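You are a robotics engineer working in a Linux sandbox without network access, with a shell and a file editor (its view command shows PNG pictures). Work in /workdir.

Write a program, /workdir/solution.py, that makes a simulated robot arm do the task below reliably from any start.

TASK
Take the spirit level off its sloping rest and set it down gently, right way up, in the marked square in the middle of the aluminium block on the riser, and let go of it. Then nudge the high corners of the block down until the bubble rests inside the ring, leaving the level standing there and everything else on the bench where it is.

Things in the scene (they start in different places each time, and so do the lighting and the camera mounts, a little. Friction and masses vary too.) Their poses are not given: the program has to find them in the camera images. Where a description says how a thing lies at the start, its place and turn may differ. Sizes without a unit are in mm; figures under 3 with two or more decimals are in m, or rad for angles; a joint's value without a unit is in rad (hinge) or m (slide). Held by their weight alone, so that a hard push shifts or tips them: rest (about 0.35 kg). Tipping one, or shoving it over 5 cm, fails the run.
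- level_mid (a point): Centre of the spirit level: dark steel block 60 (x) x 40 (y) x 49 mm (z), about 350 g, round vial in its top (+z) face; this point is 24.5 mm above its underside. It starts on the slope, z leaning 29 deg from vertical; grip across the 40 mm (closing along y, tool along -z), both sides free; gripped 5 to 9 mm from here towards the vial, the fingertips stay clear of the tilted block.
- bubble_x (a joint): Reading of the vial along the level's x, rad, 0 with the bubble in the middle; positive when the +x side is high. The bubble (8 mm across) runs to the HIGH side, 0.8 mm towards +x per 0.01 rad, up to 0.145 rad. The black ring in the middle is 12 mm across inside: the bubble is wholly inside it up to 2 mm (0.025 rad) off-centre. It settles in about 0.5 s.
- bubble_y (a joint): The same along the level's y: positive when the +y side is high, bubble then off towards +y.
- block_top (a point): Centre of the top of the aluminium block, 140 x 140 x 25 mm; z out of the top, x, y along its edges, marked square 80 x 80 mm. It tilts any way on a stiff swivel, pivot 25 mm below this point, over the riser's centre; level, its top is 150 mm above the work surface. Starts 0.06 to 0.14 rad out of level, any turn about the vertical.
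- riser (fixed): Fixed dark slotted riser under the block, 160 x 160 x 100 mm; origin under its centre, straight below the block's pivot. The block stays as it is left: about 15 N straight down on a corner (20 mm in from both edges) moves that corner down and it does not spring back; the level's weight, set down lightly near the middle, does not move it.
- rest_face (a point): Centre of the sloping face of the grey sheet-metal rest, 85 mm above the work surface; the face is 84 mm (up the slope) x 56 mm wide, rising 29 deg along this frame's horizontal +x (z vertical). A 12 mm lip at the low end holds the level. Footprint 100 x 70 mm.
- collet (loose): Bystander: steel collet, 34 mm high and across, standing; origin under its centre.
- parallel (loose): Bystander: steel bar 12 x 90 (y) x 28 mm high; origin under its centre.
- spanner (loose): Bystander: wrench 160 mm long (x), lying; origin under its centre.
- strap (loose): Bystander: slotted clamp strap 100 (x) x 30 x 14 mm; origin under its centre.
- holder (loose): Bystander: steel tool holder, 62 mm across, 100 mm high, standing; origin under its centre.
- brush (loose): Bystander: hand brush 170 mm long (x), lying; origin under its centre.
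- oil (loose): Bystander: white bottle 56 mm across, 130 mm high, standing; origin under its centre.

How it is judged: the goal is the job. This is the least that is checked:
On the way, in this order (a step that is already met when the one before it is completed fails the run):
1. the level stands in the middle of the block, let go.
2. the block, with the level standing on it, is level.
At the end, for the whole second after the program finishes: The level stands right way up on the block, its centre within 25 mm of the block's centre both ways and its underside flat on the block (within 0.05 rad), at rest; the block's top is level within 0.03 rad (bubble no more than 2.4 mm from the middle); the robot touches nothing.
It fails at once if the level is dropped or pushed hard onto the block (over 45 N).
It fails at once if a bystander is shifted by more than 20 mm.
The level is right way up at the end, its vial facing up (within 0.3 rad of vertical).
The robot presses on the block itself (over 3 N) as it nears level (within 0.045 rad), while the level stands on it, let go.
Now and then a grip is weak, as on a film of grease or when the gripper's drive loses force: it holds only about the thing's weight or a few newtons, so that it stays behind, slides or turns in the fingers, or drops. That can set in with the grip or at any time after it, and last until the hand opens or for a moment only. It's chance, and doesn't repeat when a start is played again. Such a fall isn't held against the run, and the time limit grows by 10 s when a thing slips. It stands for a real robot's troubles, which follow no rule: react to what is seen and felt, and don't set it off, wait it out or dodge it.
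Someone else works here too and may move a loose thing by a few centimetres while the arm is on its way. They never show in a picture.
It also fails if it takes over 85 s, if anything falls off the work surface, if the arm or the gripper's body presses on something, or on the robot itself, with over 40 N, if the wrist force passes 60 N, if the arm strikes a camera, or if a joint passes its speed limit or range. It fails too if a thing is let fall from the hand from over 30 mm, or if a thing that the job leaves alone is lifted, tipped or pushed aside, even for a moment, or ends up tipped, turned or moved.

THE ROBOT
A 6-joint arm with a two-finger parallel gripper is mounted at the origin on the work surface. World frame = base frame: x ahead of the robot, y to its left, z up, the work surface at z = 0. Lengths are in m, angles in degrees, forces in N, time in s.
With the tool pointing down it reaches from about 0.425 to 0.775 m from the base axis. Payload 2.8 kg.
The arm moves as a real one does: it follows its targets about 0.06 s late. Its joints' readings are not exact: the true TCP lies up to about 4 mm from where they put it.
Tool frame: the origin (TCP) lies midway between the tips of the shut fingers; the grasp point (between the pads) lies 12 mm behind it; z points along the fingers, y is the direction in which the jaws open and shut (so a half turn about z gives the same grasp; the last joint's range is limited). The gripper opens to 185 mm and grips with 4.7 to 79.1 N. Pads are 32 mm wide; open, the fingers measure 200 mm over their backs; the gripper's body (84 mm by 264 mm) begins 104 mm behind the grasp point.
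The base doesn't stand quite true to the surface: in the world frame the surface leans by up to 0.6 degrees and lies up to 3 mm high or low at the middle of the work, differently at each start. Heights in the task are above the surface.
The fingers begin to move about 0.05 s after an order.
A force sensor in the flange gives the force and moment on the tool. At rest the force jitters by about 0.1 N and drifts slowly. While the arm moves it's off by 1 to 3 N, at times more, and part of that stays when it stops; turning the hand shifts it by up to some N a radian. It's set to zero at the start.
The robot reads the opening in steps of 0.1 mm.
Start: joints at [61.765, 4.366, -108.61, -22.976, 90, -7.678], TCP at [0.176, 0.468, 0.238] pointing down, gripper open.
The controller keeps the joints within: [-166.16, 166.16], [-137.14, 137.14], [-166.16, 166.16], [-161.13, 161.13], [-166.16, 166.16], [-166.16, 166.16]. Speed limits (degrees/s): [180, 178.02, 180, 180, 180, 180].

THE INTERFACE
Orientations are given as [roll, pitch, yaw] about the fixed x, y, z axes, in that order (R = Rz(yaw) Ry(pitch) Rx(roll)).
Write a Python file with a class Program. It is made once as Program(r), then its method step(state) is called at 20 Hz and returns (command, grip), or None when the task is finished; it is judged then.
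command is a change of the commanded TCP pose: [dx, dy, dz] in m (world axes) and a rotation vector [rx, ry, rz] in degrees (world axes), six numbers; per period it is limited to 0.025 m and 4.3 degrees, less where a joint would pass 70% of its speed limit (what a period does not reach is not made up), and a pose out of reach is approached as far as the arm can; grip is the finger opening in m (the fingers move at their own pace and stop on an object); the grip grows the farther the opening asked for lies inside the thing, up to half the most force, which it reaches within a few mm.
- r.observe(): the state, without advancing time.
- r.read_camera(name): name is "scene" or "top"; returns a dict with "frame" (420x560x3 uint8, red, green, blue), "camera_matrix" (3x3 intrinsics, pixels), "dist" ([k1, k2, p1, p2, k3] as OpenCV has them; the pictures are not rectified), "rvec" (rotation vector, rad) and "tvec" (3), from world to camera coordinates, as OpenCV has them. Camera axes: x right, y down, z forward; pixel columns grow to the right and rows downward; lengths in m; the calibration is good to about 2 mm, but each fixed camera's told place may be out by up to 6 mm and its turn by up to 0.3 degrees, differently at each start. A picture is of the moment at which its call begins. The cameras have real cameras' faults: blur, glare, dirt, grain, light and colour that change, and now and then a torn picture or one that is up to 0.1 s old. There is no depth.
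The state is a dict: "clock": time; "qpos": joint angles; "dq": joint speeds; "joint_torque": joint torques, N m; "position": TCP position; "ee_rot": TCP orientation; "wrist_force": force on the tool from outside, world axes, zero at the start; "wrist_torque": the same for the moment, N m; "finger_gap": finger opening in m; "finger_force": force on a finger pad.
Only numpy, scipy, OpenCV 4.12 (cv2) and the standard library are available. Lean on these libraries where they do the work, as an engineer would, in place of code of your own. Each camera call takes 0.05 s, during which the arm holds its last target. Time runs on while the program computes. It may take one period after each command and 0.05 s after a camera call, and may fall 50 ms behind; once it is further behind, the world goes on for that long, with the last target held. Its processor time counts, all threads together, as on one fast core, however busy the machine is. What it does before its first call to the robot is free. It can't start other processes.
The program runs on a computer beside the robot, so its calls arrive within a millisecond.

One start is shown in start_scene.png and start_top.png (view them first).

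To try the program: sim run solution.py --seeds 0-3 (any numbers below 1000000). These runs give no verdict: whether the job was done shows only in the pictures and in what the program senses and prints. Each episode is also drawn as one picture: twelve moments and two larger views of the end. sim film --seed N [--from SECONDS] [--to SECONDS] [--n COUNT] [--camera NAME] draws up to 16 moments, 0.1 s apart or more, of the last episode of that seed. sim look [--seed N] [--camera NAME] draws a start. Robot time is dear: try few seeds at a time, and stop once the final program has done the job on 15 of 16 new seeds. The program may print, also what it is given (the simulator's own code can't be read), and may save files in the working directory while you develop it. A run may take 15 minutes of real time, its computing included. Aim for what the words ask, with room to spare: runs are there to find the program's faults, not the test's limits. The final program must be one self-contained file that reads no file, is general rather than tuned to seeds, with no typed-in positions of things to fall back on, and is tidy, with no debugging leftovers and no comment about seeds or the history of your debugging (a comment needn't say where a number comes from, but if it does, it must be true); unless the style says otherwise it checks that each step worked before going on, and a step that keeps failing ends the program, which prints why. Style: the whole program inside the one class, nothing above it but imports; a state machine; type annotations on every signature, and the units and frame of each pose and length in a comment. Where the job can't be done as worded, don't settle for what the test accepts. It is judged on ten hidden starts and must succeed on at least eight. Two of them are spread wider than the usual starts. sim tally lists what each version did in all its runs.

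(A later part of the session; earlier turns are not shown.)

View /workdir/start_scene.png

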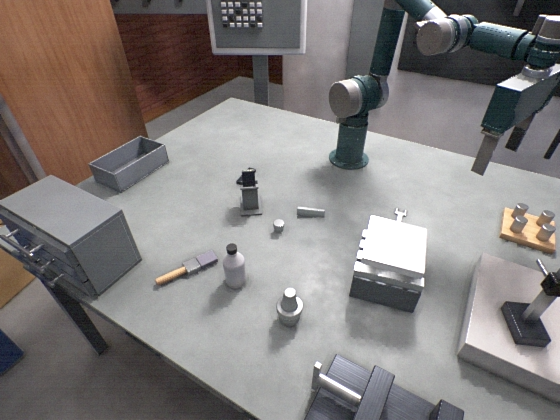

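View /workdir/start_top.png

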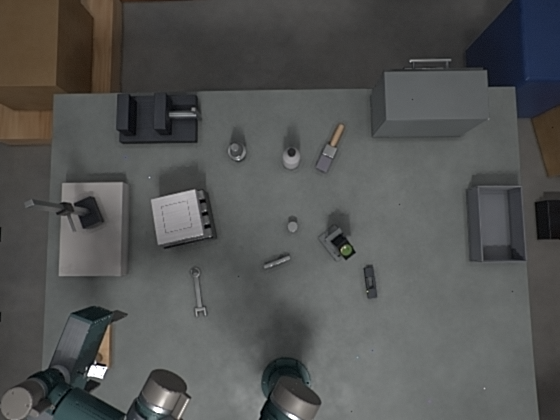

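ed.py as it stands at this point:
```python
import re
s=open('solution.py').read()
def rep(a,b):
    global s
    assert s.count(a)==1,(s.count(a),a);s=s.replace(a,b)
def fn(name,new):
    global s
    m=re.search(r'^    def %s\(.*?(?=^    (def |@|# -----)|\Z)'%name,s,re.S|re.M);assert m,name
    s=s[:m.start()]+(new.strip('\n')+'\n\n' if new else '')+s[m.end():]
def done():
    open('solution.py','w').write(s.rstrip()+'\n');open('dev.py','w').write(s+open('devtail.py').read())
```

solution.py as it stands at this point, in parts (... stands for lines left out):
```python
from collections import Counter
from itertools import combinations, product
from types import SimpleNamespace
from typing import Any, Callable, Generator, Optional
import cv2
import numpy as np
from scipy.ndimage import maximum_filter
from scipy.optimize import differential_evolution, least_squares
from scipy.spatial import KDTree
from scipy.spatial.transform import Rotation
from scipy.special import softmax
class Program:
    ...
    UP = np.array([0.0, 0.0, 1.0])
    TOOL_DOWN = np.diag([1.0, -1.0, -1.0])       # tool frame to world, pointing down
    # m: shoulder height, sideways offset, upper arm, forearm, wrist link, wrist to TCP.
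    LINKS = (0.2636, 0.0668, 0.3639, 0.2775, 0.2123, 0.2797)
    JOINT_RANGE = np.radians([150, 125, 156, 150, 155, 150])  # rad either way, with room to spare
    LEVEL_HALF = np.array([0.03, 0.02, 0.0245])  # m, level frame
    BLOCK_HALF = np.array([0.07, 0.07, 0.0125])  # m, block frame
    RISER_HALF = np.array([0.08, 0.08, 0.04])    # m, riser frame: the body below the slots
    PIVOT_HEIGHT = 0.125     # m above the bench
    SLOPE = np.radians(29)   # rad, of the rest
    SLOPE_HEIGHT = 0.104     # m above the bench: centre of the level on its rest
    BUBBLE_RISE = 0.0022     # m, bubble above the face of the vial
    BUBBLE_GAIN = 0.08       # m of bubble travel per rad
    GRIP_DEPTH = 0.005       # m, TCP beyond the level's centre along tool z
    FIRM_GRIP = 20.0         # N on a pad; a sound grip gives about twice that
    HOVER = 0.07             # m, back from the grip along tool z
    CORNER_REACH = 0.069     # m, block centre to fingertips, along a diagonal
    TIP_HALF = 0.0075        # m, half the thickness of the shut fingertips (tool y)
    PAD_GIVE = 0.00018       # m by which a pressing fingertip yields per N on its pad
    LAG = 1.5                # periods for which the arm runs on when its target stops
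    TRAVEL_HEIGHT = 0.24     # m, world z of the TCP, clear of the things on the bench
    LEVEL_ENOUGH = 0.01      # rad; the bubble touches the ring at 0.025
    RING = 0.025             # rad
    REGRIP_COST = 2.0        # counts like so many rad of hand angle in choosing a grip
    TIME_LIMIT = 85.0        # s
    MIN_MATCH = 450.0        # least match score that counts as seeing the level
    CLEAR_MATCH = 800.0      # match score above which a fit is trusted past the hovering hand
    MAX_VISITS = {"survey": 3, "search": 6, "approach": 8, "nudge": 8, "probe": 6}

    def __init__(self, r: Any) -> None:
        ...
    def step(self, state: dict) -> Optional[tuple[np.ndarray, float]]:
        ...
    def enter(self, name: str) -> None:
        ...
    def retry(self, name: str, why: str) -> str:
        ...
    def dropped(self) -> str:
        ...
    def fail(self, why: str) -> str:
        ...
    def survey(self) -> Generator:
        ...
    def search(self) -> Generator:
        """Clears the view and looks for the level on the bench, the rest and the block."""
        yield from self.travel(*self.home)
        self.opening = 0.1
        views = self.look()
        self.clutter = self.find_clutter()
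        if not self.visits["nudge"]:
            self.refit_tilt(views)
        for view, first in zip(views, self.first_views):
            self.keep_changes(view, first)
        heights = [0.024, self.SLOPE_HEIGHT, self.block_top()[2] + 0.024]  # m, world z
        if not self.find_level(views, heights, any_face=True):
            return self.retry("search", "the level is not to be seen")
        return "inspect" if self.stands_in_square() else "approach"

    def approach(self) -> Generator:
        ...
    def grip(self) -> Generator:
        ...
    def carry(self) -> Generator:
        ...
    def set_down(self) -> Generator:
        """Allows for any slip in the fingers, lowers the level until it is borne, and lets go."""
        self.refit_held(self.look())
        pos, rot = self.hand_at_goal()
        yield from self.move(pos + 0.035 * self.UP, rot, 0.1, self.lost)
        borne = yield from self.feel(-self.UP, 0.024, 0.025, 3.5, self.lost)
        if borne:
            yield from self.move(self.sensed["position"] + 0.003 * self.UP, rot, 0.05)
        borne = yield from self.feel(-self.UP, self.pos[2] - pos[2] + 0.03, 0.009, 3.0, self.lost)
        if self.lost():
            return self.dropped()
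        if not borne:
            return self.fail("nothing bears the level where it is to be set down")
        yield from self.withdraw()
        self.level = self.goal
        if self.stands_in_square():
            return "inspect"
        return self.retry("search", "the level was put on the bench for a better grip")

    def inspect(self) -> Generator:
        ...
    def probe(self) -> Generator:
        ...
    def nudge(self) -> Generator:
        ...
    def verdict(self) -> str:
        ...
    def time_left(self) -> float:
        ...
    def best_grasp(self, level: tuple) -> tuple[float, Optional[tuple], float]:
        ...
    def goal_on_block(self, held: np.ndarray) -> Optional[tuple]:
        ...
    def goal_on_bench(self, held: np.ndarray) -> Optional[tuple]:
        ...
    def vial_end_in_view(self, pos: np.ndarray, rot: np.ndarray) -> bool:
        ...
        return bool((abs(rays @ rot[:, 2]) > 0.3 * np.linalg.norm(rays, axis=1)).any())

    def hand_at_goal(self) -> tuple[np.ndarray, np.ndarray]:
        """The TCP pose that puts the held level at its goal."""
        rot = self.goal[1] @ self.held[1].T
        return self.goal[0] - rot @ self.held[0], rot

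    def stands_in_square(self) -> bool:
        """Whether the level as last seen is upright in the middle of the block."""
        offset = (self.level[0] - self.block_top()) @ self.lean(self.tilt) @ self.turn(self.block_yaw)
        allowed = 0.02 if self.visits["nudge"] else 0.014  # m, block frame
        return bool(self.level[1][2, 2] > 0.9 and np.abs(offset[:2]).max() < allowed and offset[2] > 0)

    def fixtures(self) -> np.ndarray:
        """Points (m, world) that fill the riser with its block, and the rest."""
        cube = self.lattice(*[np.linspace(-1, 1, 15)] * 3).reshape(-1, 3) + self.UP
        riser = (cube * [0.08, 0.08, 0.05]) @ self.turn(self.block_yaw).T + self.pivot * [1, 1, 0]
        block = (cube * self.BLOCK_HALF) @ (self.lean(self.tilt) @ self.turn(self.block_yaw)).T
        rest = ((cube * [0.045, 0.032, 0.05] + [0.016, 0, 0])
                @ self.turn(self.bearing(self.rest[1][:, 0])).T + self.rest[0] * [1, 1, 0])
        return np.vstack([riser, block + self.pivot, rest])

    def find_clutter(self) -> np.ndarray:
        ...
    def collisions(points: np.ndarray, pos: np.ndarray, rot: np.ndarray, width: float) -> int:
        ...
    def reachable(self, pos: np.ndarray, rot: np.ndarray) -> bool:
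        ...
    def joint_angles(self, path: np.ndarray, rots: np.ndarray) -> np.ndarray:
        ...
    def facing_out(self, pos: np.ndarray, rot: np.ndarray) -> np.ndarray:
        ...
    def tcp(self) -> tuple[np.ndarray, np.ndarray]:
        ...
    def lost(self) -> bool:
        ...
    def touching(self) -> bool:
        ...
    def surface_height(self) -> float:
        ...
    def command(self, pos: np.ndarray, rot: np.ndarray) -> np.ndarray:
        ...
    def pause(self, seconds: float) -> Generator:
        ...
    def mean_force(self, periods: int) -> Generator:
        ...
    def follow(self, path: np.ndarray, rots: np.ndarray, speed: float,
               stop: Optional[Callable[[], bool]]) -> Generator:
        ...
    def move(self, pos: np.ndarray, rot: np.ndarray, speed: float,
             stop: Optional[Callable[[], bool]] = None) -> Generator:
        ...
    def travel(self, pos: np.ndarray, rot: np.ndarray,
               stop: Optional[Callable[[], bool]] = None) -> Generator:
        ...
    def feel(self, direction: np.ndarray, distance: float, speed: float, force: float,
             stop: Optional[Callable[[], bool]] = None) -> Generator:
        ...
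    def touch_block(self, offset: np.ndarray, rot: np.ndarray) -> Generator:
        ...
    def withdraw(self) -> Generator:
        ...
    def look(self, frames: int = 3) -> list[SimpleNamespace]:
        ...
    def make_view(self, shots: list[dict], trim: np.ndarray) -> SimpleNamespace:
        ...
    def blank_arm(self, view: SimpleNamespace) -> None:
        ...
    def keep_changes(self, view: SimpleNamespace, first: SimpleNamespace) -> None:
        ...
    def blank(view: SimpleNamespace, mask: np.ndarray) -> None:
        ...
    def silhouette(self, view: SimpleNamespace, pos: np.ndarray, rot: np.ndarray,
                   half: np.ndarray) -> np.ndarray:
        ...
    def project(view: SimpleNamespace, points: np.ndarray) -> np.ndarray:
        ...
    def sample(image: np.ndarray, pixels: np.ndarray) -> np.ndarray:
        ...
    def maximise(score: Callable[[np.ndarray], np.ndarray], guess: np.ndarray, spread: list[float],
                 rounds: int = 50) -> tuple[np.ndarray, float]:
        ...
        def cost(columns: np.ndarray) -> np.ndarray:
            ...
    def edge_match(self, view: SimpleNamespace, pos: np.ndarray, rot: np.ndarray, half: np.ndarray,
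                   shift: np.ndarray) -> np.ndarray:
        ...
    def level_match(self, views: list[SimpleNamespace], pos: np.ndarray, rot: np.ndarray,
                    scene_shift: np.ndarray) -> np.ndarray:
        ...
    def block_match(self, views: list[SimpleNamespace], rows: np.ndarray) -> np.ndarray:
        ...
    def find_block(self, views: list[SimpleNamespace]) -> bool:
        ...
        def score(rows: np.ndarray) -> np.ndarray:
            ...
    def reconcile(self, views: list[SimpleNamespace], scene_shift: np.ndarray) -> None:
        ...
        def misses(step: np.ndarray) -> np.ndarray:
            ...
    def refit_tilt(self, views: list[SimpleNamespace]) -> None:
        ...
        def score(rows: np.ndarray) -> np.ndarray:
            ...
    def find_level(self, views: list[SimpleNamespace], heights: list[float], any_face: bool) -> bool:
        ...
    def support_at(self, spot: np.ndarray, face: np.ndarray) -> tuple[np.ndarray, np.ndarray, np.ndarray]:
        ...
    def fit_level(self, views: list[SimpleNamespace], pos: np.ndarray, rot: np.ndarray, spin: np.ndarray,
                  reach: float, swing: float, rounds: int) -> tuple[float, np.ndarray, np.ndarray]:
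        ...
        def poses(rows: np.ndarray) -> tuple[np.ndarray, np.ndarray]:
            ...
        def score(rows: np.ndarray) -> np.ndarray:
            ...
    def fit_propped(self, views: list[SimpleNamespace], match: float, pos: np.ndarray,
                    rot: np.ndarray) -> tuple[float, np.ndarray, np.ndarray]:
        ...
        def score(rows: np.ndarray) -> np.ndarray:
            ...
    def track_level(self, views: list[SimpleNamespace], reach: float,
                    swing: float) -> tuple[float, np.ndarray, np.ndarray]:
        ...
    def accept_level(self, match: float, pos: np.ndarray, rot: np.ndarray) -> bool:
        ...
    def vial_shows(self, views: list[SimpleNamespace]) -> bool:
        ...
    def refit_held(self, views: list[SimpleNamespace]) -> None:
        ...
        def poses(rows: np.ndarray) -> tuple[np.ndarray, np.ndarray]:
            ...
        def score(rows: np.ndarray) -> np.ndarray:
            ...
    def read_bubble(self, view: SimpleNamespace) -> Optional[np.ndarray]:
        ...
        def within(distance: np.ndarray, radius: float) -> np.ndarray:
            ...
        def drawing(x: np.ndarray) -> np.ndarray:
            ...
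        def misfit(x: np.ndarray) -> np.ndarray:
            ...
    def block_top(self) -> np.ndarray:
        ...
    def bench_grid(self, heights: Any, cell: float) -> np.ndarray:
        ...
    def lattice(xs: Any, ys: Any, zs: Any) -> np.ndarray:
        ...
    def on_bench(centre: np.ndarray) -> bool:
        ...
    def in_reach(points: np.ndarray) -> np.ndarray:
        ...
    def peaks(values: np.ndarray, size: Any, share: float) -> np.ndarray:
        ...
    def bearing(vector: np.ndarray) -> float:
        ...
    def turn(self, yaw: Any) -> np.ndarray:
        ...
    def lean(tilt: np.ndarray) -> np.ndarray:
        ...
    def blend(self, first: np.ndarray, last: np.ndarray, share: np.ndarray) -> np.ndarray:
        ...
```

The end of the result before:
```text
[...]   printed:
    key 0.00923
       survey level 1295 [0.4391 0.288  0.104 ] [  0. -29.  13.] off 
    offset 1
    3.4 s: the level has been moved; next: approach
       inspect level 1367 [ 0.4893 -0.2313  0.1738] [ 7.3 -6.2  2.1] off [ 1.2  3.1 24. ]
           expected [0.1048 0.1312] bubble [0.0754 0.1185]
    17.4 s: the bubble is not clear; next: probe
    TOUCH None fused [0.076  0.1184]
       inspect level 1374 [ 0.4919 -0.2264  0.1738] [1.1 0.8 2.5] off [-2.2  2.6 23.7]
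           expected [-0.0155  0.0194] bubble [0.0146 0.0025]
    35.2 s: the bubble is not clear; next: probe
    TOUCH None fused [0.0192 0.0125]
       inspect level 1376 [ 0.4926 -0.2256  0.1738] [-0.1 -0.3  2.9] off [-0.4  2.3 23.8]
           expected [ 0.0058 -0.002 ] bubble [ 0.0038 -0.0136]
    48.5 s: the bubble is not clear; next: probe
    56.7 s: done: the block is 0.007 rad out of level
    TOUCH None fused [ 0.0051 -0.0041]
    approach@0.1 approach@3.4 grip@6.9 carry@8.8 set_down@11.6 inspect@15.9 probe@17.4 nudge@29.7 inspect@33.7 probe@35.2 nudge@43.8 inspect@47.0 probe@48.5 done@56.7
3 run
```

```bash
cd /workdir; cat > e7.py <<'E'
from ed import *
fn('stands_in_square','''
    def stands_in_square(self) -> bool:
        """Whether the level as last seen stands upright in the marked square."""
        pos, rot = self.level
        block = self.lean(self.tilt) @ self.turn(self.block_yaw)
        corners = (pos + (self.corners * self.LEVEL_HALF) @ rot.T - self.block_top()) @ block  # m, block frame
        centre = corners.mean(axis=0)
        slack = 0.009 if self.visits["nudge"] else 0.003  # m, for error in what is seen
        return bool(rot[2, 2] > 0.9 and centre[2] > 0 and abs(centre[:2]).max() < 0.01 + slack
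                    and abs(corners[:, :2]).max() < self.SQUARE_HALF + slack)
''')
rep('''    PIVOT_HEIGHT =''','''    SQUARE_HALF = 0.04       # m, block frame: half the side of the marked square
    PIVOT_HEIGHT =''')
rep('''    LEVEL_ENOUGH = 0.01      # rad; the bubble touches the ring at 0.025
    RING = 0.025             # rad
''','''    LEVEL_ENOUGH = 0.01      # rad, tilt at which to stop nudging
    RING = 0.025             # rad, tilt at which the bubble touches the ring
''')
done()
E
python3 e7.py; awk 'length>112' solution.py; wc -l solution.py; sed -n 1,470p solution.py
```

```bash
cd /workdir; sim run solution.py --seeds 100-107
```

```text
973 solution.py
from collections import Counter
from itertools import combinations, product
from types import SimpleNamespace
from typing import Any, Callable, Generator, Optional

import cv2
import numpy as np
from scipy.ndimage import maximum_filter
from scipy.optimize import differential_evolution, least_squares
from scipy.spatial import KDTree
from scipy.spatial.transform import Rotation
from scipy.special import softmax


class Program:
    """Stands the spirit level on the block, then presses high corners until the bubble is central.

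    survey -> approach -> grip -> carry -> set_down -> inspect <-> nudge; inspect -> probe -> done.
    A level that is lost, or does not stand in the square, goes through search -> approach.
    Each state is a generator that yields one command per period and returns the next state.

    Units are m, rad, N and s, and the frame is the world frame, unless a comment says otherwise.
    A pose is `pos` (m, world) and `rot` (matrix, own frame to world); `half` holds the half
    sizes of a box (m, own frame). A tilt is the rise per length along world x and y (rad).
    """

    UP = np.array([0.0, 0.0, 1.0])
    TOOL_DOWN = np.diag([1.0, -1.0, -1.0])       # tool frame to world, pointing down
    # m: shoulder height, sideways offset, upper arm, forearm, wrist link, wrist to TCP.
    LINKS = (0.2636, 0.0668, 0.3639, 0.2775, 0.2123, 0.2797)
    JOINT_RANGE = np.radians([150, 125, 156, 150, 155, 150])  # rad either way, with room to spare
    LEVEL_HALF = np.array([0.03, 0.02, 0.0245])  # m, level frame
    BLOCK_HALF = np.array([0.07, 0.07, 0.0125])  # m, block frame
    RISER_HALF = np.array([0.08, 0.08, 0.04])    # m, riser frame: the body below the slots
    SQUARE_HALF = 0.04       # m, block frame: half the side of the marked square
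    PIVOT_HEIGHT = 0.125     # m above the bench
    SLOPE = np.radians(29)   # rad, of the rest
    SLOPE_HEIGHT = 0.104     # m above the bench: centre of the level on its rest
    BUBBLE_RISE = 0.0022     # m, bubble above the face of the vial
    BUBBLE_GAIN = 0.08       # m of bubble travel per rad
    GRIP_DEPTH = 0.005       # m, TCP beyond the level's centre along tool z
    FIRM_GRIP = 20.0         # N on a pad; a sound grip gives about twice that
    HOVER = 0.07             # m, back from the grip along tool z
    CORNER_REACH = 0.069     # m, block centre to fingertips, along a diagonal
    TIP_HALF = 0.0075        # m, half the thickness of the shut fingertips (tool y)
    PAD_GIVE = 0.00018       # m by which a pressing fingertip yields per N on its pad
    LAG = 1.5                # periods for which the arm runs on when its target stops
    TRAVEL_HEIGHT = 0.24     # m, world z of the TCP, clear of the things on the bench
    LEVEL_ENOUGH = 0.01      # rad, tilt at which to stop nudging
    RING = 0.025             # rad, tilt at which the bubble touches the ring
    REGRIP_COST = 2.0        # counts like so many rad of hand angle in choosing a grip
    TIME_LIMIT = 85.0        # s
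    MIN_MATCH = 450.0        # least match score that counts as seeing the level
    CLEAR_MATCH = 800.0      # match score above which a fit is trusted past the hovering hand
    MAX_VISITS = {"survey": 3, "search": 6, "approach": 8, "nudge": 8, "probe": 6}

    def __init__(self, r: Any) -> None:
        self.robot = r
        self.states = {"survey": self.survey, "search": self.search, "approach": self.approach,
                       "grip": self.grip, "carry": self.carry, "set_down": self.set_down,
                       "inspect": self.inspect, "nudge": self.nudge, "probe": self.probe}
        self.state = "survey"
        self.action = self.survey()
        self.visits = Counter(survey=1)
        self.trouble = ""
        self.slipped = False                    # a slip adds 10 s to the time limit
        self.sensed: dict = {}
        self.opening = 0.1                      # m, commanded finger gap
        self.pos = self.rot = None              # commanded TCP pose
        self.home = None                        # TCP pose at the start, out of the cameras' way
        self.level = None                       # pose of the level's centre as last seen
        self.rest = None                        # pose of the level's centre on its rest
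        self.doubted = None                     # m, world: level's place already given a second look
        self.held = None                        # pose of the held level (m, tool frame)
        self.width = 0.0                        # m, of the level between the fingers
        self.goal = None                        # pose at which the level is to be set down
        self.pivot = np.zeros(3)                # m, world: the block's swivel
        self.block_yaw = 0.0                    # rad about world z
        self.tilt = np.zeros(2)                 # of the block's top
        self.felt_height = None                 # m, world z of the block's top centre by touch
        self.last_corner = np.zeros(3)          # world direction of the corner last nudged
        self.bubble = None                      # tilt by the bubble, None if it was not clear
        self.bubble_bias = None                 # tilt added to that, once touch has checked it
        self.clutter = np.empty((0, 3))         # m, world: points that may belong to bystanders
        self.first_views: list = []
        self.trim = {"top": np.zeros(2), "scene": np.zeros(2)}  # px, calibration corrections

        # Unit box: corners, edges (corner pairs), face normals and sample points on the faces.
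        self.corners = np.array(list(product((-1.0, 1.0), repeat=3)))
        self.edges = np.array([(i, j) for i, j in combinations(range(8), 2)
                               if (self.corners[i] != self.corners[j]).sum() == 1])
        self.normals = np.vstack([-np.eye(3), np.eye(3)])
        self.patches = np.array([0.4 * n + 0.6 * self.corners[self.corners @ n > 0]
                                 for n in self.normals])
        self.patches[5] *= [0.45, 0.65, 1.0]    # those of the top face lie on the vial

    # ---------------------------------------------------------------- state machine

    def step(self, state: dict) -> Optional[tuple[np.ndarray, float]]:
        """Returns the TCP change (m and degrees, world axes) and the finger gap (m)."""
        self.sensed = state
        if self.home is None:
            self.pos, self.rot = self.home = self.tcp()
        while self.state in self.states:
            try:
                return next(self.action), self.opening
            except StopIteration as outcome:
                self.enter(outcome.value)
        return None

    def enter(self, name: str) -> None:
        """Switches state, giving up on one that has been needed too often."""
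        self.visits[name] += 1
        if self.visits[name] > self.MAX_VISITS.get(name, np.inf):
            name = self.fail(f"{name} was tried {self.MAX_VISITS[name]} times; {self.trouble}")
        self.state = name
        if name in self.states:
            self.action = self.states[name]()

    def retry(self, name: str, why: str) -> str:
        self.trouble = why
        print(f"{self.sensed['clock']:.1f} s: {why}; next: {name}")
        return name

    def dropped(self) -> str:
        self.slipped = True
        return self.retry("search", "the level slipped out of the fingers")

    def fail(self, why: str) -> str:
        print(f"{self.sensed['clock']:.1f} s: stopped: {why}")
        return "failed"

    # ---------------------------------------------------------------- states

    def survey(self) -> Generator:
        """Finds the block, and the level on its rest."""
        yield from self.pause(0.05)
        views = self.look()
        if not self.find_block(views):
            return self.retry("survey", "the block is not to be seen")
        self.first_views = self.look()
        if not self.find_level(self.first_views, [self.SLOPE_HEIGHT], any_face=False):
            return self.retry("survey", "the level is not to be seen")
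        self.rest = self.level
        return "approach"

    def search(self) -> Generator:
        """Clears the view and looks for the level on the bench, the rest and the block."""
        yield from self.travel(*self.home)
        self.opening = 0.1
        views = self.look()
        self.clutter = self.find_clutter()
        if not self.visits["nudge"]:
            self.refit_tilt(views)
        for view, first in zip(views, self.first_views):
            self.keep_changes(view, first)
        heights = [0.024, self.SLOPE_HEIGHT, self.block_top()[2] + 0.024]  # m, world z
        if not self.find_level(views, heights, any_face=True):
            return self.retry("search", "the level is not to be seen")
        return "inspect" if self.stands_in_square() else "approach"

    def approach(self) -> Generator:
        """Hovers over the level, checks that it is still there and straddles it."""
        _, grasp, self.width = self.best_grasp(self.level)
        if grasp is None:
            return self.retry("search", "there is no room to grip the level")
        pos, rot = grasp
        self.opening = self.width + (0.03 if self.on_bench(pos) else 0.06)
        yield from self.travel(pos - self.HOVER * rot[:, 2], rot)
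        match, centre, axes = self.track_level(self.look(), 0.06, 0.6)
        if (np.linalg.norm(centre - self.level[0]) > 0.01
                or Rotation.from_matrix(axes @ self.level[1].T).magnitude() > 0.15):
            if match > self.CLEAR_MATCH:
                if np.linalg.norm(self.level[0] - self.rest[0]) < 0.02:
                    self.rest = centre, axes @ self.level[1].T @ self.rest[1]
                self.level = centre, axes
                return self.retry("approach", "the level has been moved")
            if self.doubted is None or np.linalg.norm(self.doubted - self.level[0]) > 0.01:
                self.doubted = self.level[0]
                return self.retry("search", "the level may have been moved")
        yield from self.move(pos - 0.045 * rot[:, 2], rot, 0.15)
        if (yield from self.feel(rot[:, 2], 0.045, 0.05, 7.0)):
            short = np.linalg.norm(self.sensed["position"] - pos)
            yield from self.move(self.sensed["position"] - 0.004 * rot[:, 2], rot, 0.1)
            if short > 0.008:
                yield from self.withdraw()
                return self.retry("search", "the fingers met something above the level")
        return "grip"

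    def grip(self) -> Generator:
        """Closes on the level, first centring the hand if one finger touches early."""
        yield from self.pause(0.2)
        across = self.rot[:, 1]
        unloaded = yield from self.mean_force(3)
        self.opening = self.width + 0.022
        while self.opening > self.width and self.sensed["finger_force"] < 0.15:
            if self.sensed["finger_gap"] < self.opening + 0.006:
                self.opening -= 0.0015
            yield np.zeros(6)
        slack = self.sensed["finger_gap"] - self.width
        if slack > 0.004:
            push = ((yield from self.mean_force(2)) - unloaded) @ across
            if abs(push) > 0.4:
                yield from self.move(self.pos + np.sign(push) * slack / 2 * across, self.rot, 0.05)
        self.opening = self.width - 0.012
        yield from self.pause(0.4)
        if abs(self.sensed["finger_gap"] - self.width) > 0.004:
            yield from self.withdraw()
            return self.retry("search", "the fingers did not close on the level")
        self.held = np.array([0.0, 0.0, -self.GRIP_DEPTH]), self.rot.T @ self.level[1]
        return "carry"

    def carry(self) -> Generator:
        """Lifts the level and brings it over the block, or over the bench if it needs another grip."""
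        self.goal = self.goal_on_block(self.held[1])
        if self.goal is None or not self.vial_end_in_view(*self.level):
            self.goal = self.goal_on_bench(self.held[1])
        if self.goal is None:
            yield from self.withdraw()
            return self.fail("there is no room to turn the level upright")
        start = self.pos
        yield from self.move(start + 0.015 * self.UP, self.rot, 0.06, self.lost)
        if self.sensed["finger_force"] < self.FIRM_GRIP and not self.lost():
            yield from self.feel(-self.UP, self.pos[2] - start[2], 0.025, 8.0)
            yield from self.withdraw()
            return self.retry("approach", "the grip is weak")
        pos, rot = self.hand_at_goal()
        yield from self.travel(pos + 0.045 * self.UP, rot, self.lost)
        return self.dropped() if self.lost() else "set_down"

    def set_down(self) -> Generator:
        """Allows for any slip in the fingers, lowers the level until it is borne, and lets go."""
        self.refit_held(self.look())
        pos, rot = self.hand_at_goal()
        yield from self.move(pos + 0.035 * self.UP, rot, 0.1, self.lost)
        borne = yield from self.feel(-self.UP, 0.024, 0.025, 3.5, self.lost)
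        if borne:
            yield from self.move(self.sensed["position"] + 0.003 * self.UP, rot, 0.05)
        borne = yield from self.feel(-self.UP, self.pos[2] - pos[2] + 0.03, 0.009, 3.0, self.lost)
        if self.lost():
            return self.dropped()
        if not borne:
            return self.fail("nothing bears the level where it is to be set down")
        yield from self.withdraw()
        self.level = self.goal
        if self.stands_in_square():
            return "inspect"
        return self.retry("search", "the level was put on the bench for a better grip")

    def inspect(self) -> Generator:
        """Moves the arm aside, checks where the level stands and reads the bubble."""
        bearing = self.bearing(self.pivot)
        aside = self.turn(bearing + np.copysign(0.5, bearing))
        self.opening = 0.0
        if abs(self.bearing(self.pos) - bearing) < 0.45:
            yield from self.travel(aside @ [0.52, 0.0, self.TRAVEL_HEIGHT], aside @ self.TOOL_DOWN)
        views = self.look(5)
        self.level = self.level[0], self.lean(self.tilt) @ self.turn(self.bearing(self.level[1][:, 0]))
        seen = self.accept_level(*self.track_level(views, 0.025, 0.4))
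        if not (seen and self.stands_in_square() and self.vial_shows(views)):
            return self.retry("search", "the level does not stand upright in the square")
        self.bubble = self.read_bubble(views[0])
        if self.bubble is None:
            return self.retry("probe", "the bubble is not clear")
        if self.bubble_bias is not None:
            self.tilt = self.bubble + self.bubble_bias
            return self.verdict()
        self.tilt = self.bubble
        looks_level = np.linalg.norm(self.tilt) < 1.5 * self.LEVEL_ENOUGH
        if (looks_level or self.visits["nudge"] >= 4) and self.time_left() > 12.0:
            return "probe"
        return self.verdict()

    def probe(self) -> Generator:
        """Measures the tilt by touching three corners lightly, to check the bubble or stand in for it."""
        rot = self.facing_out(self.pivot, self.turn(self.block_yaw) @ self.TOOL_DOWN)
        touches = []  # m, world
        for corner in ((1, 1, 0), (1, -1, 0), (-1, -1, 0)):
            if not (yield from self.touch_block(0.056 * rot @ corner, rot)):
                return self.retry("inspect", "the fingertips did not find the corner")
            touches.append(np.r_[self.sensed["position"][:2], self.surface_height()])
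        yield from self.move(self.pos + 0.08 * self.UP, rot, 0.2)
        sides = np.diff(touches, axis=0)
        self.tilt = np.linalg.solve(sides[:, :2], sides[:, 2])
        if self.bubble is not None:
            # Touch is off by the lean of the base, so it overrules the bubble only if they are far apart.
            discord = self.tilt - self.bubble
            self.bubble_bias = discord * np.interp(np.linalg.norm(discord), [0.03, 0.05], [0.4, 1.0])
            self.tilt = self.bubble + self.bubble_bias
        return self.verdict()

    def nudge(self) -> Generator:
        """Presses the highest corner down by as much as it is too high."""
        diagonals = self.turn(self.block_yaw + np.pi / 4 + np.pi / 2 * np.arange(4))[:, :, 0]
        outward = diagonals[np.argmax(diagonals[:, :2] @ self.tilt)]
        rot = self.facing_out(self.pivot, self.turn(self.bearing(outward) + np.pi / 2) @ self.TOOL_DOWN)
        if not (yield from self.touch_block(self.CORNER_REACH * outward, rot)):
            return self.retry("inspect", "the fingertips did not find the corner")
        contact, unloaded = self.surface_height(), self.sensed["wrist_force"]
        lever = self.CORNER_REACH + self.TIP_HALF  # m
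        depth, sunk, rate = lever * outward[:2] @ self.tilt, 0.0, 0.0  # m, m, m per period; down world z
        if outward @ self.last_corner < -0.5:
            depth *= 0.7  # the last nudge overshot
        self.last_corner = outward
        while sunk + self.LAG * rate < depth and self.pos[2] > contact - depth - 0.015:
            force = self.sensed["wrist_force"] - unloaded
            if np.linalg.norm(force) > 32.0:
                break
            # The corner swings and the arm flexes: give way sideways, and keep the hand upright.
            step = np.clip(0.00005 * force, -0.0004, 0.0004)
            step[2] = -np.clip(0.2 * (depth - sunk), 0.00025, 0.0006)
            righting = Rotation.from_matrix(rot @ self.tcp()[1].T) ** 0.15
            yield self.command(self.pos + step, righting.as_matrix() @ self.rot)
            rate = contact - self.surface_height() - sunk
            sunk += rate
        self.tilt = self.tilt - sunk / lever * outward[:2]
        yield from self.move(self.sensed["position"] + 0.004 * self.UP, rot, 0.05)
        return "inspect"

    def verdict(self) -> str:
        """Ends the job if the block is level, or else asks for another nudge while there is time."""
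        error = np.linalg.norm(self.tilt)
        self.trouble = f"the block is {error:.3f} rad out of level"
        last = self.time_left() < 9.0 or self.visits["nudge"] == self.MAX_VISITS["nudge"]
        if error < (self.RING if last else self.LEVEL_ENOUGH):
            print(f"{self.sensed['clock']:.1f} s: done: {self.trouble}")
            return "done"
        return "nudge"

    def time_left(self) -> float:
        return self.TIME_LIMIT + 10.0 * self.slipped - self.sensed["clock"]

    # ---------------------------------------------------------------- planning

    def best_grasp(self, level: tuple) -> tuple[float, Optional[tuple], float]:
        """Cost, TCP pose and width (m) of the best grip on the level at a pose. The cost is mainly
        the hand's angle (rad) from square on to the vial, plus REGRIP_COST if a second grip is needed."""
        centre, axes = level
        fixtures = self.fixtures()
        best = np.inf, None, 0.0
        for angle, axis in product(sorted(np.radians(np.arange(-180, 180, 7.5)), key=abs), (1, 0, 2)):
            across, width = axes[:, axis], 2 * self.LEVEL_HALF[axis]
            ahead = Rotation.from_rotvec(angle * across).apply(-axes[:, 0 if axis == 2 else 2])
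            cost = (abs(angle) + 0.3, abs(angle), 4.0 + ahead[2])[axis]  # a pad on the vial is a last resort
            if ahead[2] > -0.68 or cost >= best[0]:
                continue
            pos = centre + self.GRIP_DEPTH * ahead
            rot = self.facing_out(pos, np.column_stack([np.cross(across, ahead), across, ahead]))
            if not self.reachable(pos, rot):
                continue
            if self.on_bench(centre):
                if self.collisions(fixtures, pos, rot, width):
                    continue
                cost += 0.1 * self.collisions(self.clutter, pos, rot, width)
            cost += self.REGRIP_COST * (self.goal_on_block(rot.T @ axes) is None)
            if cost < best[0]:
                best = cost, (pos, rot), width
        return best

    def goal_on_block(self, held: np.ndarray) -> Optional[tuple]:
        """The handiest upright pose in the marked square for a level held so (level frame to tool
        frame), or None if the hand cannot get it there."""
        top, lean = self.block_top(), self.lean(self.tilt)
        rots = lean @ self.turn(self.block_yaw + np.pi / 2 * np.arange(4))
        hands = rots @ held.T
        centre = top + self.LEVEL_HALF[2] * lean[:, 2]
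        for i in np.argsort(hands[:, :, 1] @ np.cross(self.UP, top)):
            if held[2, 2] < -0.45 and self.reachable(centre, hands[i]):
                return centre, rots[i]
        return None

    def goal_on_bench(self, held: np.ndarray) -> Optional[tuple]:
        """A pose on a free part of the bench for a level held so (level frame to tool frame), in
        which the cameras can tell where the vial is and the next grip is as good as can be."""
        things = np.vstack([self.clutter, self.fixtures()])
        spots = self.bench_grid([0.0], 0.02)[:, :, 0]
        handy = (abs(np.linalg.norm(spots, axis=2) - 0.54) < 0.12) & (abs(spots[..., 1]) < 0.8 * spots[..., 0])
        room = KDTree(things[:, :2]).query(spots[..., :2])[0] * handy
        squares = Rotation.create_group("O").as_matrix()
        rots = np.vstack([squares, self.turn(np.pi / 4) @ squares])
        hands = rots @ held.T
        best, least = None, np.inf
        for index, i in product(self.peaks(room, 3, 0.4)[:6], np.argsort(hands[:, 2, 2] - rots[:, 2, 2])):
            centre = spots[tuple(index)] + abs(rots[i, 2]) @ self.LEVEL_HALF * self.UP
            if (hands[i, 2, 2] < -0.68 and self.vial_end_in_view(centre, rots[i])
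                    and self.reachable(centre, hands[i])
                    and not self.collisions(things, centre, hands[i], self.width)):
                cost = self.best_grasp((centre, rots[i]))[0]
                if cost < least:
                    best, least = (centre, rots[i]), cost
                if cost < 1.25:
                    break
        return best

    def vial_end_in_view(self, pos: np.ndarray, rot: np.ndarray) -> bool:
        """Whether a camera has a fair view of the top or the underside of the level at a pose."""
        rays = np.array([view.eye - pos for view in self.first_views])
        return bool((abs(rays @ rot[:, 2]) > 0.3 * np.linalg.norm(rays, axis=1)).any())

    def hand_at_goal(self) -> tuple[np.ndarray, np.ndarray]:
        """The TCP pose that puts the held level at its goal."""
        rot = self.goal[1] @ self.held[1].T
        return self.goal[0] - rot @ self.held[0], rot

    def stands_in_square(self) -> bool:
        """Whether the level as last seen stands upright in the marked square."""
        pos, rot = self.level
        block = self.lean(self.tilt) @ self.turn(self.block_yaw)
        corners = (pos + (self.corners * self.LEVEL_HALF) @ rot.T - self.block_top()) @ block  # m, block frame
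        centre = corners.mean(axis=0)
        slack = 0.009 if self.visits["nudge"] else 0.003  # m, for error in what is seen
        return bool(rot[2, 2] > 0.9 and centre[2] > 0 and abs(centre[:2]).max() < 0.01 + slack
                    and abs(corners[:, :2]).max() < self.SQUARE_HALF + slack)

    def fixtures(self) -> np.ndarray:
        """Points (m, world) that fill the riser with its block, and the rest."""
        cube = self.lattice(*[np.linspace(-1, 1, 15)] * 3).reshape(-1, 3) + self.UP
        riser = (cube * [0.08, 0.08, 0.05]) @ self.turn(self.block_yaw).T + self.pivot * [1, 1, 0]
        block = (cube * self.BLOCK_HALF) @ (self.lean(self.tilt) @ self.turn(self.block_yaw)).T
        rest = ((cube * [0.045, 0.032, 0.05] + [0.016, 0, 0])
                @ self.turn(self.bearing(self.rest[1][:, 0])).T + self.rest[0] * [1, 1, 0])
        return np.vstack([riser, block + self.pivot, rest])

    def find_clutter(self) -> np.ndarray:
        """Points (m, world) that may be bystanders: both cameras saw outlines there at the start,
        all the way up from the bench."""
        points = self.bench_grid(np.arange(0.01, 0.135, 0.015), 0.01)
        busy = np.ones(points.shape[:3], bool)
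        for view in self.first_views:
            outlines = (np.linalg.norm(view.gradient, axis=2) > 1.9).astype(np.float32)
            filled = cv2.morphologyEx(outlines, cv2.MORPH_CLOSE, np.ones((13, 13)))
            busy &= self.sample(filled, self.project(view, points)) > 0.5
        return points[np.logical_and.accumulate(busy, axis=2)]

    @staticmethod
    def collisions(points: np.ndarray, pos: np.ndarray, rot: np.ndarray, width: float) -> int:
        """How many points (m, world) the open hand sweeps on its way in to a TCP pose."""
        x, y, z = ((points - pos) @ rot).T  # m, tool frame
        fingers = (abs(x) < 0.02) & (abs(y) < width / 2 + 0.026) & (z < 0.003)
        body = (abs(x) < 0.05) & (abs(y) < 0.14) & (z < -0.108)
        return int((fingers | body).sum())

    def reachable(self, pos: np.ndarray, rot: np.ndarray) -> bool:
        """Whether the arm takes a TCP pose, and the way down to it, with room to spare."""
        hover = pos - self.HOVER * rot[:, 2]
        path = np.array([pos, hover, np.r_[hover[:2], max(hover[2], self.TRAVEL_HEIGHT)]])
        joints = self.joint_angles(path, np.array([rot] * len(path)))
        return bool((abs(joints) < self.JOINT_RANGE).all() and (abs(joints[:, [2, 4]]) > 0.3).all())

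    def joint_angles(self, path: np.ndarray, rots: np.ndarray) -> np.ndarray:
        """Inverse kinematics, elbow up: a row of joint angles (rad) for each of many TCP poses."""
        shoulder, offset, upper, fore, link, hand = self.LINKS
        x, y, z = (path - hand * rots[:, :, 2]).T
        reach = np.sqrt(np.maximum(x ** 2 + y ** 2 - offset ** 2, 0))
        base = np.arctan2(y, x) - np.arctan2(offset, reach)
        flange = self.turn(-base) @ rots @ np.array([[0, 0, 1], [-1, 0, 0], [0, -1, 0]])
        pitch, bend, roll = Rotation.from_matrix(flange).as_euler("YZY").T
        out, up = reach - link * np.sin(pitch), z - shoulder - link * np.cos(pitch)
        elbow = np.arccos(np.clip((out ** 2 + up ** 2 - upper ** 2 - fore ** 2) / (2 * upper * fore), -1, 1))
        lift = np.arctan2(out, up) - np.arctan2(fore * np.sin(elbow), upper + fore * np.cos(elbow))
        return np.column_stack([base, lift, -elbow, pitch - lift - elbow, bend, -roll])

    def facing_out(self, pos: np.ndarray, rot: np.ndarray) -> np.ndarray:
        """Of the two hand orientations that grip alike, the one nearer mid-range of the last joint."""
        return rot if np.cross(rot[:, 1], pos)[2] > 0 else rot @ self.turn(np.pi)

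    # ---------------------------------------------------------------- motion and touch

    def tcp(self) -> tuple[np.ndarray, np.ndarray]:
        """The measured TCP pose."""
```

```text
seed 100: ran (53.86 s, 2.36 s of it while the program computed)
  peaks (forces smoothed over 0.04 s; joint_speed as a share of its limit): {'wrist_N': 22.87, 'joint_speed': 0.6}
  printed:
    52.6 s: done: the block is 0.006 rad out of level
seed 101: ran (72.51 s, 5.81 s of it while the program computed)
  peaks (forces smoothed over 0.04 s; joint_speed as a share of its limit): {'wrist_N': 21.45, 'joint_speed': 0.54}
  printed:
    8.8 s: the level slipped out of the fingers; next: search
    20.3 s: the level slipped out of the fingers; next: search
    71.2 s: done: the block is 0.007 rad out of level
seed 102: ran (33.39 s, 1.79 s of it while the program computed)
  peaks (forces smoothed over 0.04 s; joint_speed as a share of its limit): {'wrist_N': 21.18, 'joint_speed': 0.54}
  printed:
    32.1 s: done: the block is 0.009 rad out of level
seed 103: ran (67.28 s, 2.77 s of it while the program computed)
  peaks (forces smoothed over 0.04 s; joint_speed as a share of its limit): {'wrist_N': 23.28, 'joint_speed': 0.58}
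  printed:
    65.3 s: done: the block is 0.006 rad out of level
seed 104: ran (40.24 s, 1.89 s of it while the program computed)
  peaks (forces smoothed over 0.04 s; joint_speed as a share of its limit): {'wrist_N': 23.47, 'joint_speed': 0.54}
  printed:
    38.2 s: done: the block is 0.005 rad out of level
seed 105: ran (37.24 s, 1.74 s of it while the program computed)
  peaks (forces smoothed over 0.04 s; joint_speed as a share of its limit): {'wrist_N': 17.22, 'joint_speed': 0.59}
  printed:
    35.9 s: done: the block is 0.007 rad out of level
seed 106: ran (38.38 s, 1.88 s of it while the program computed)
  peaks (forces smoothed over 0.04 s; joint_speed as a share of its limit): {'wrist_N': 18.17, 'joint_speed': 0.52}
  printed:
    9.9 s: the grip is weak; next: approach
    37.1 s: done: the block is 0.010 rad out of level
seed 107: ran (33.12 s, 1.62 s of it while the program computed)
  peaks (forces smoothed over 0.04 s; joint_speed as a share of its limit): {'wrist_N': 22.18, 'joint_speed': 0.52}
  printed:
    31.8 s: done: the block is 0.008 rad out of level
seed 100 drawn, picture: /workdir/pics/film_67_100.png
seed 101 drawn, picture: /workdir/pics/film_67_101.png
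seed 102 drawn, picture: /workdir/pics/film_67_102.png
seed 103 drawn, picture: /workdir/pics/film_67_103.png
seed 104 drawn, picture: /workdir/pics/film_67_104.png
seed 105 drawn, picture: /workdir/pics/film_67_105.png
seed 106 drawn, picture: /workdir/pics/film_67_106.png
seed 107 drawn, picture: /workdir/pics/film_67_107.png
8 run
```

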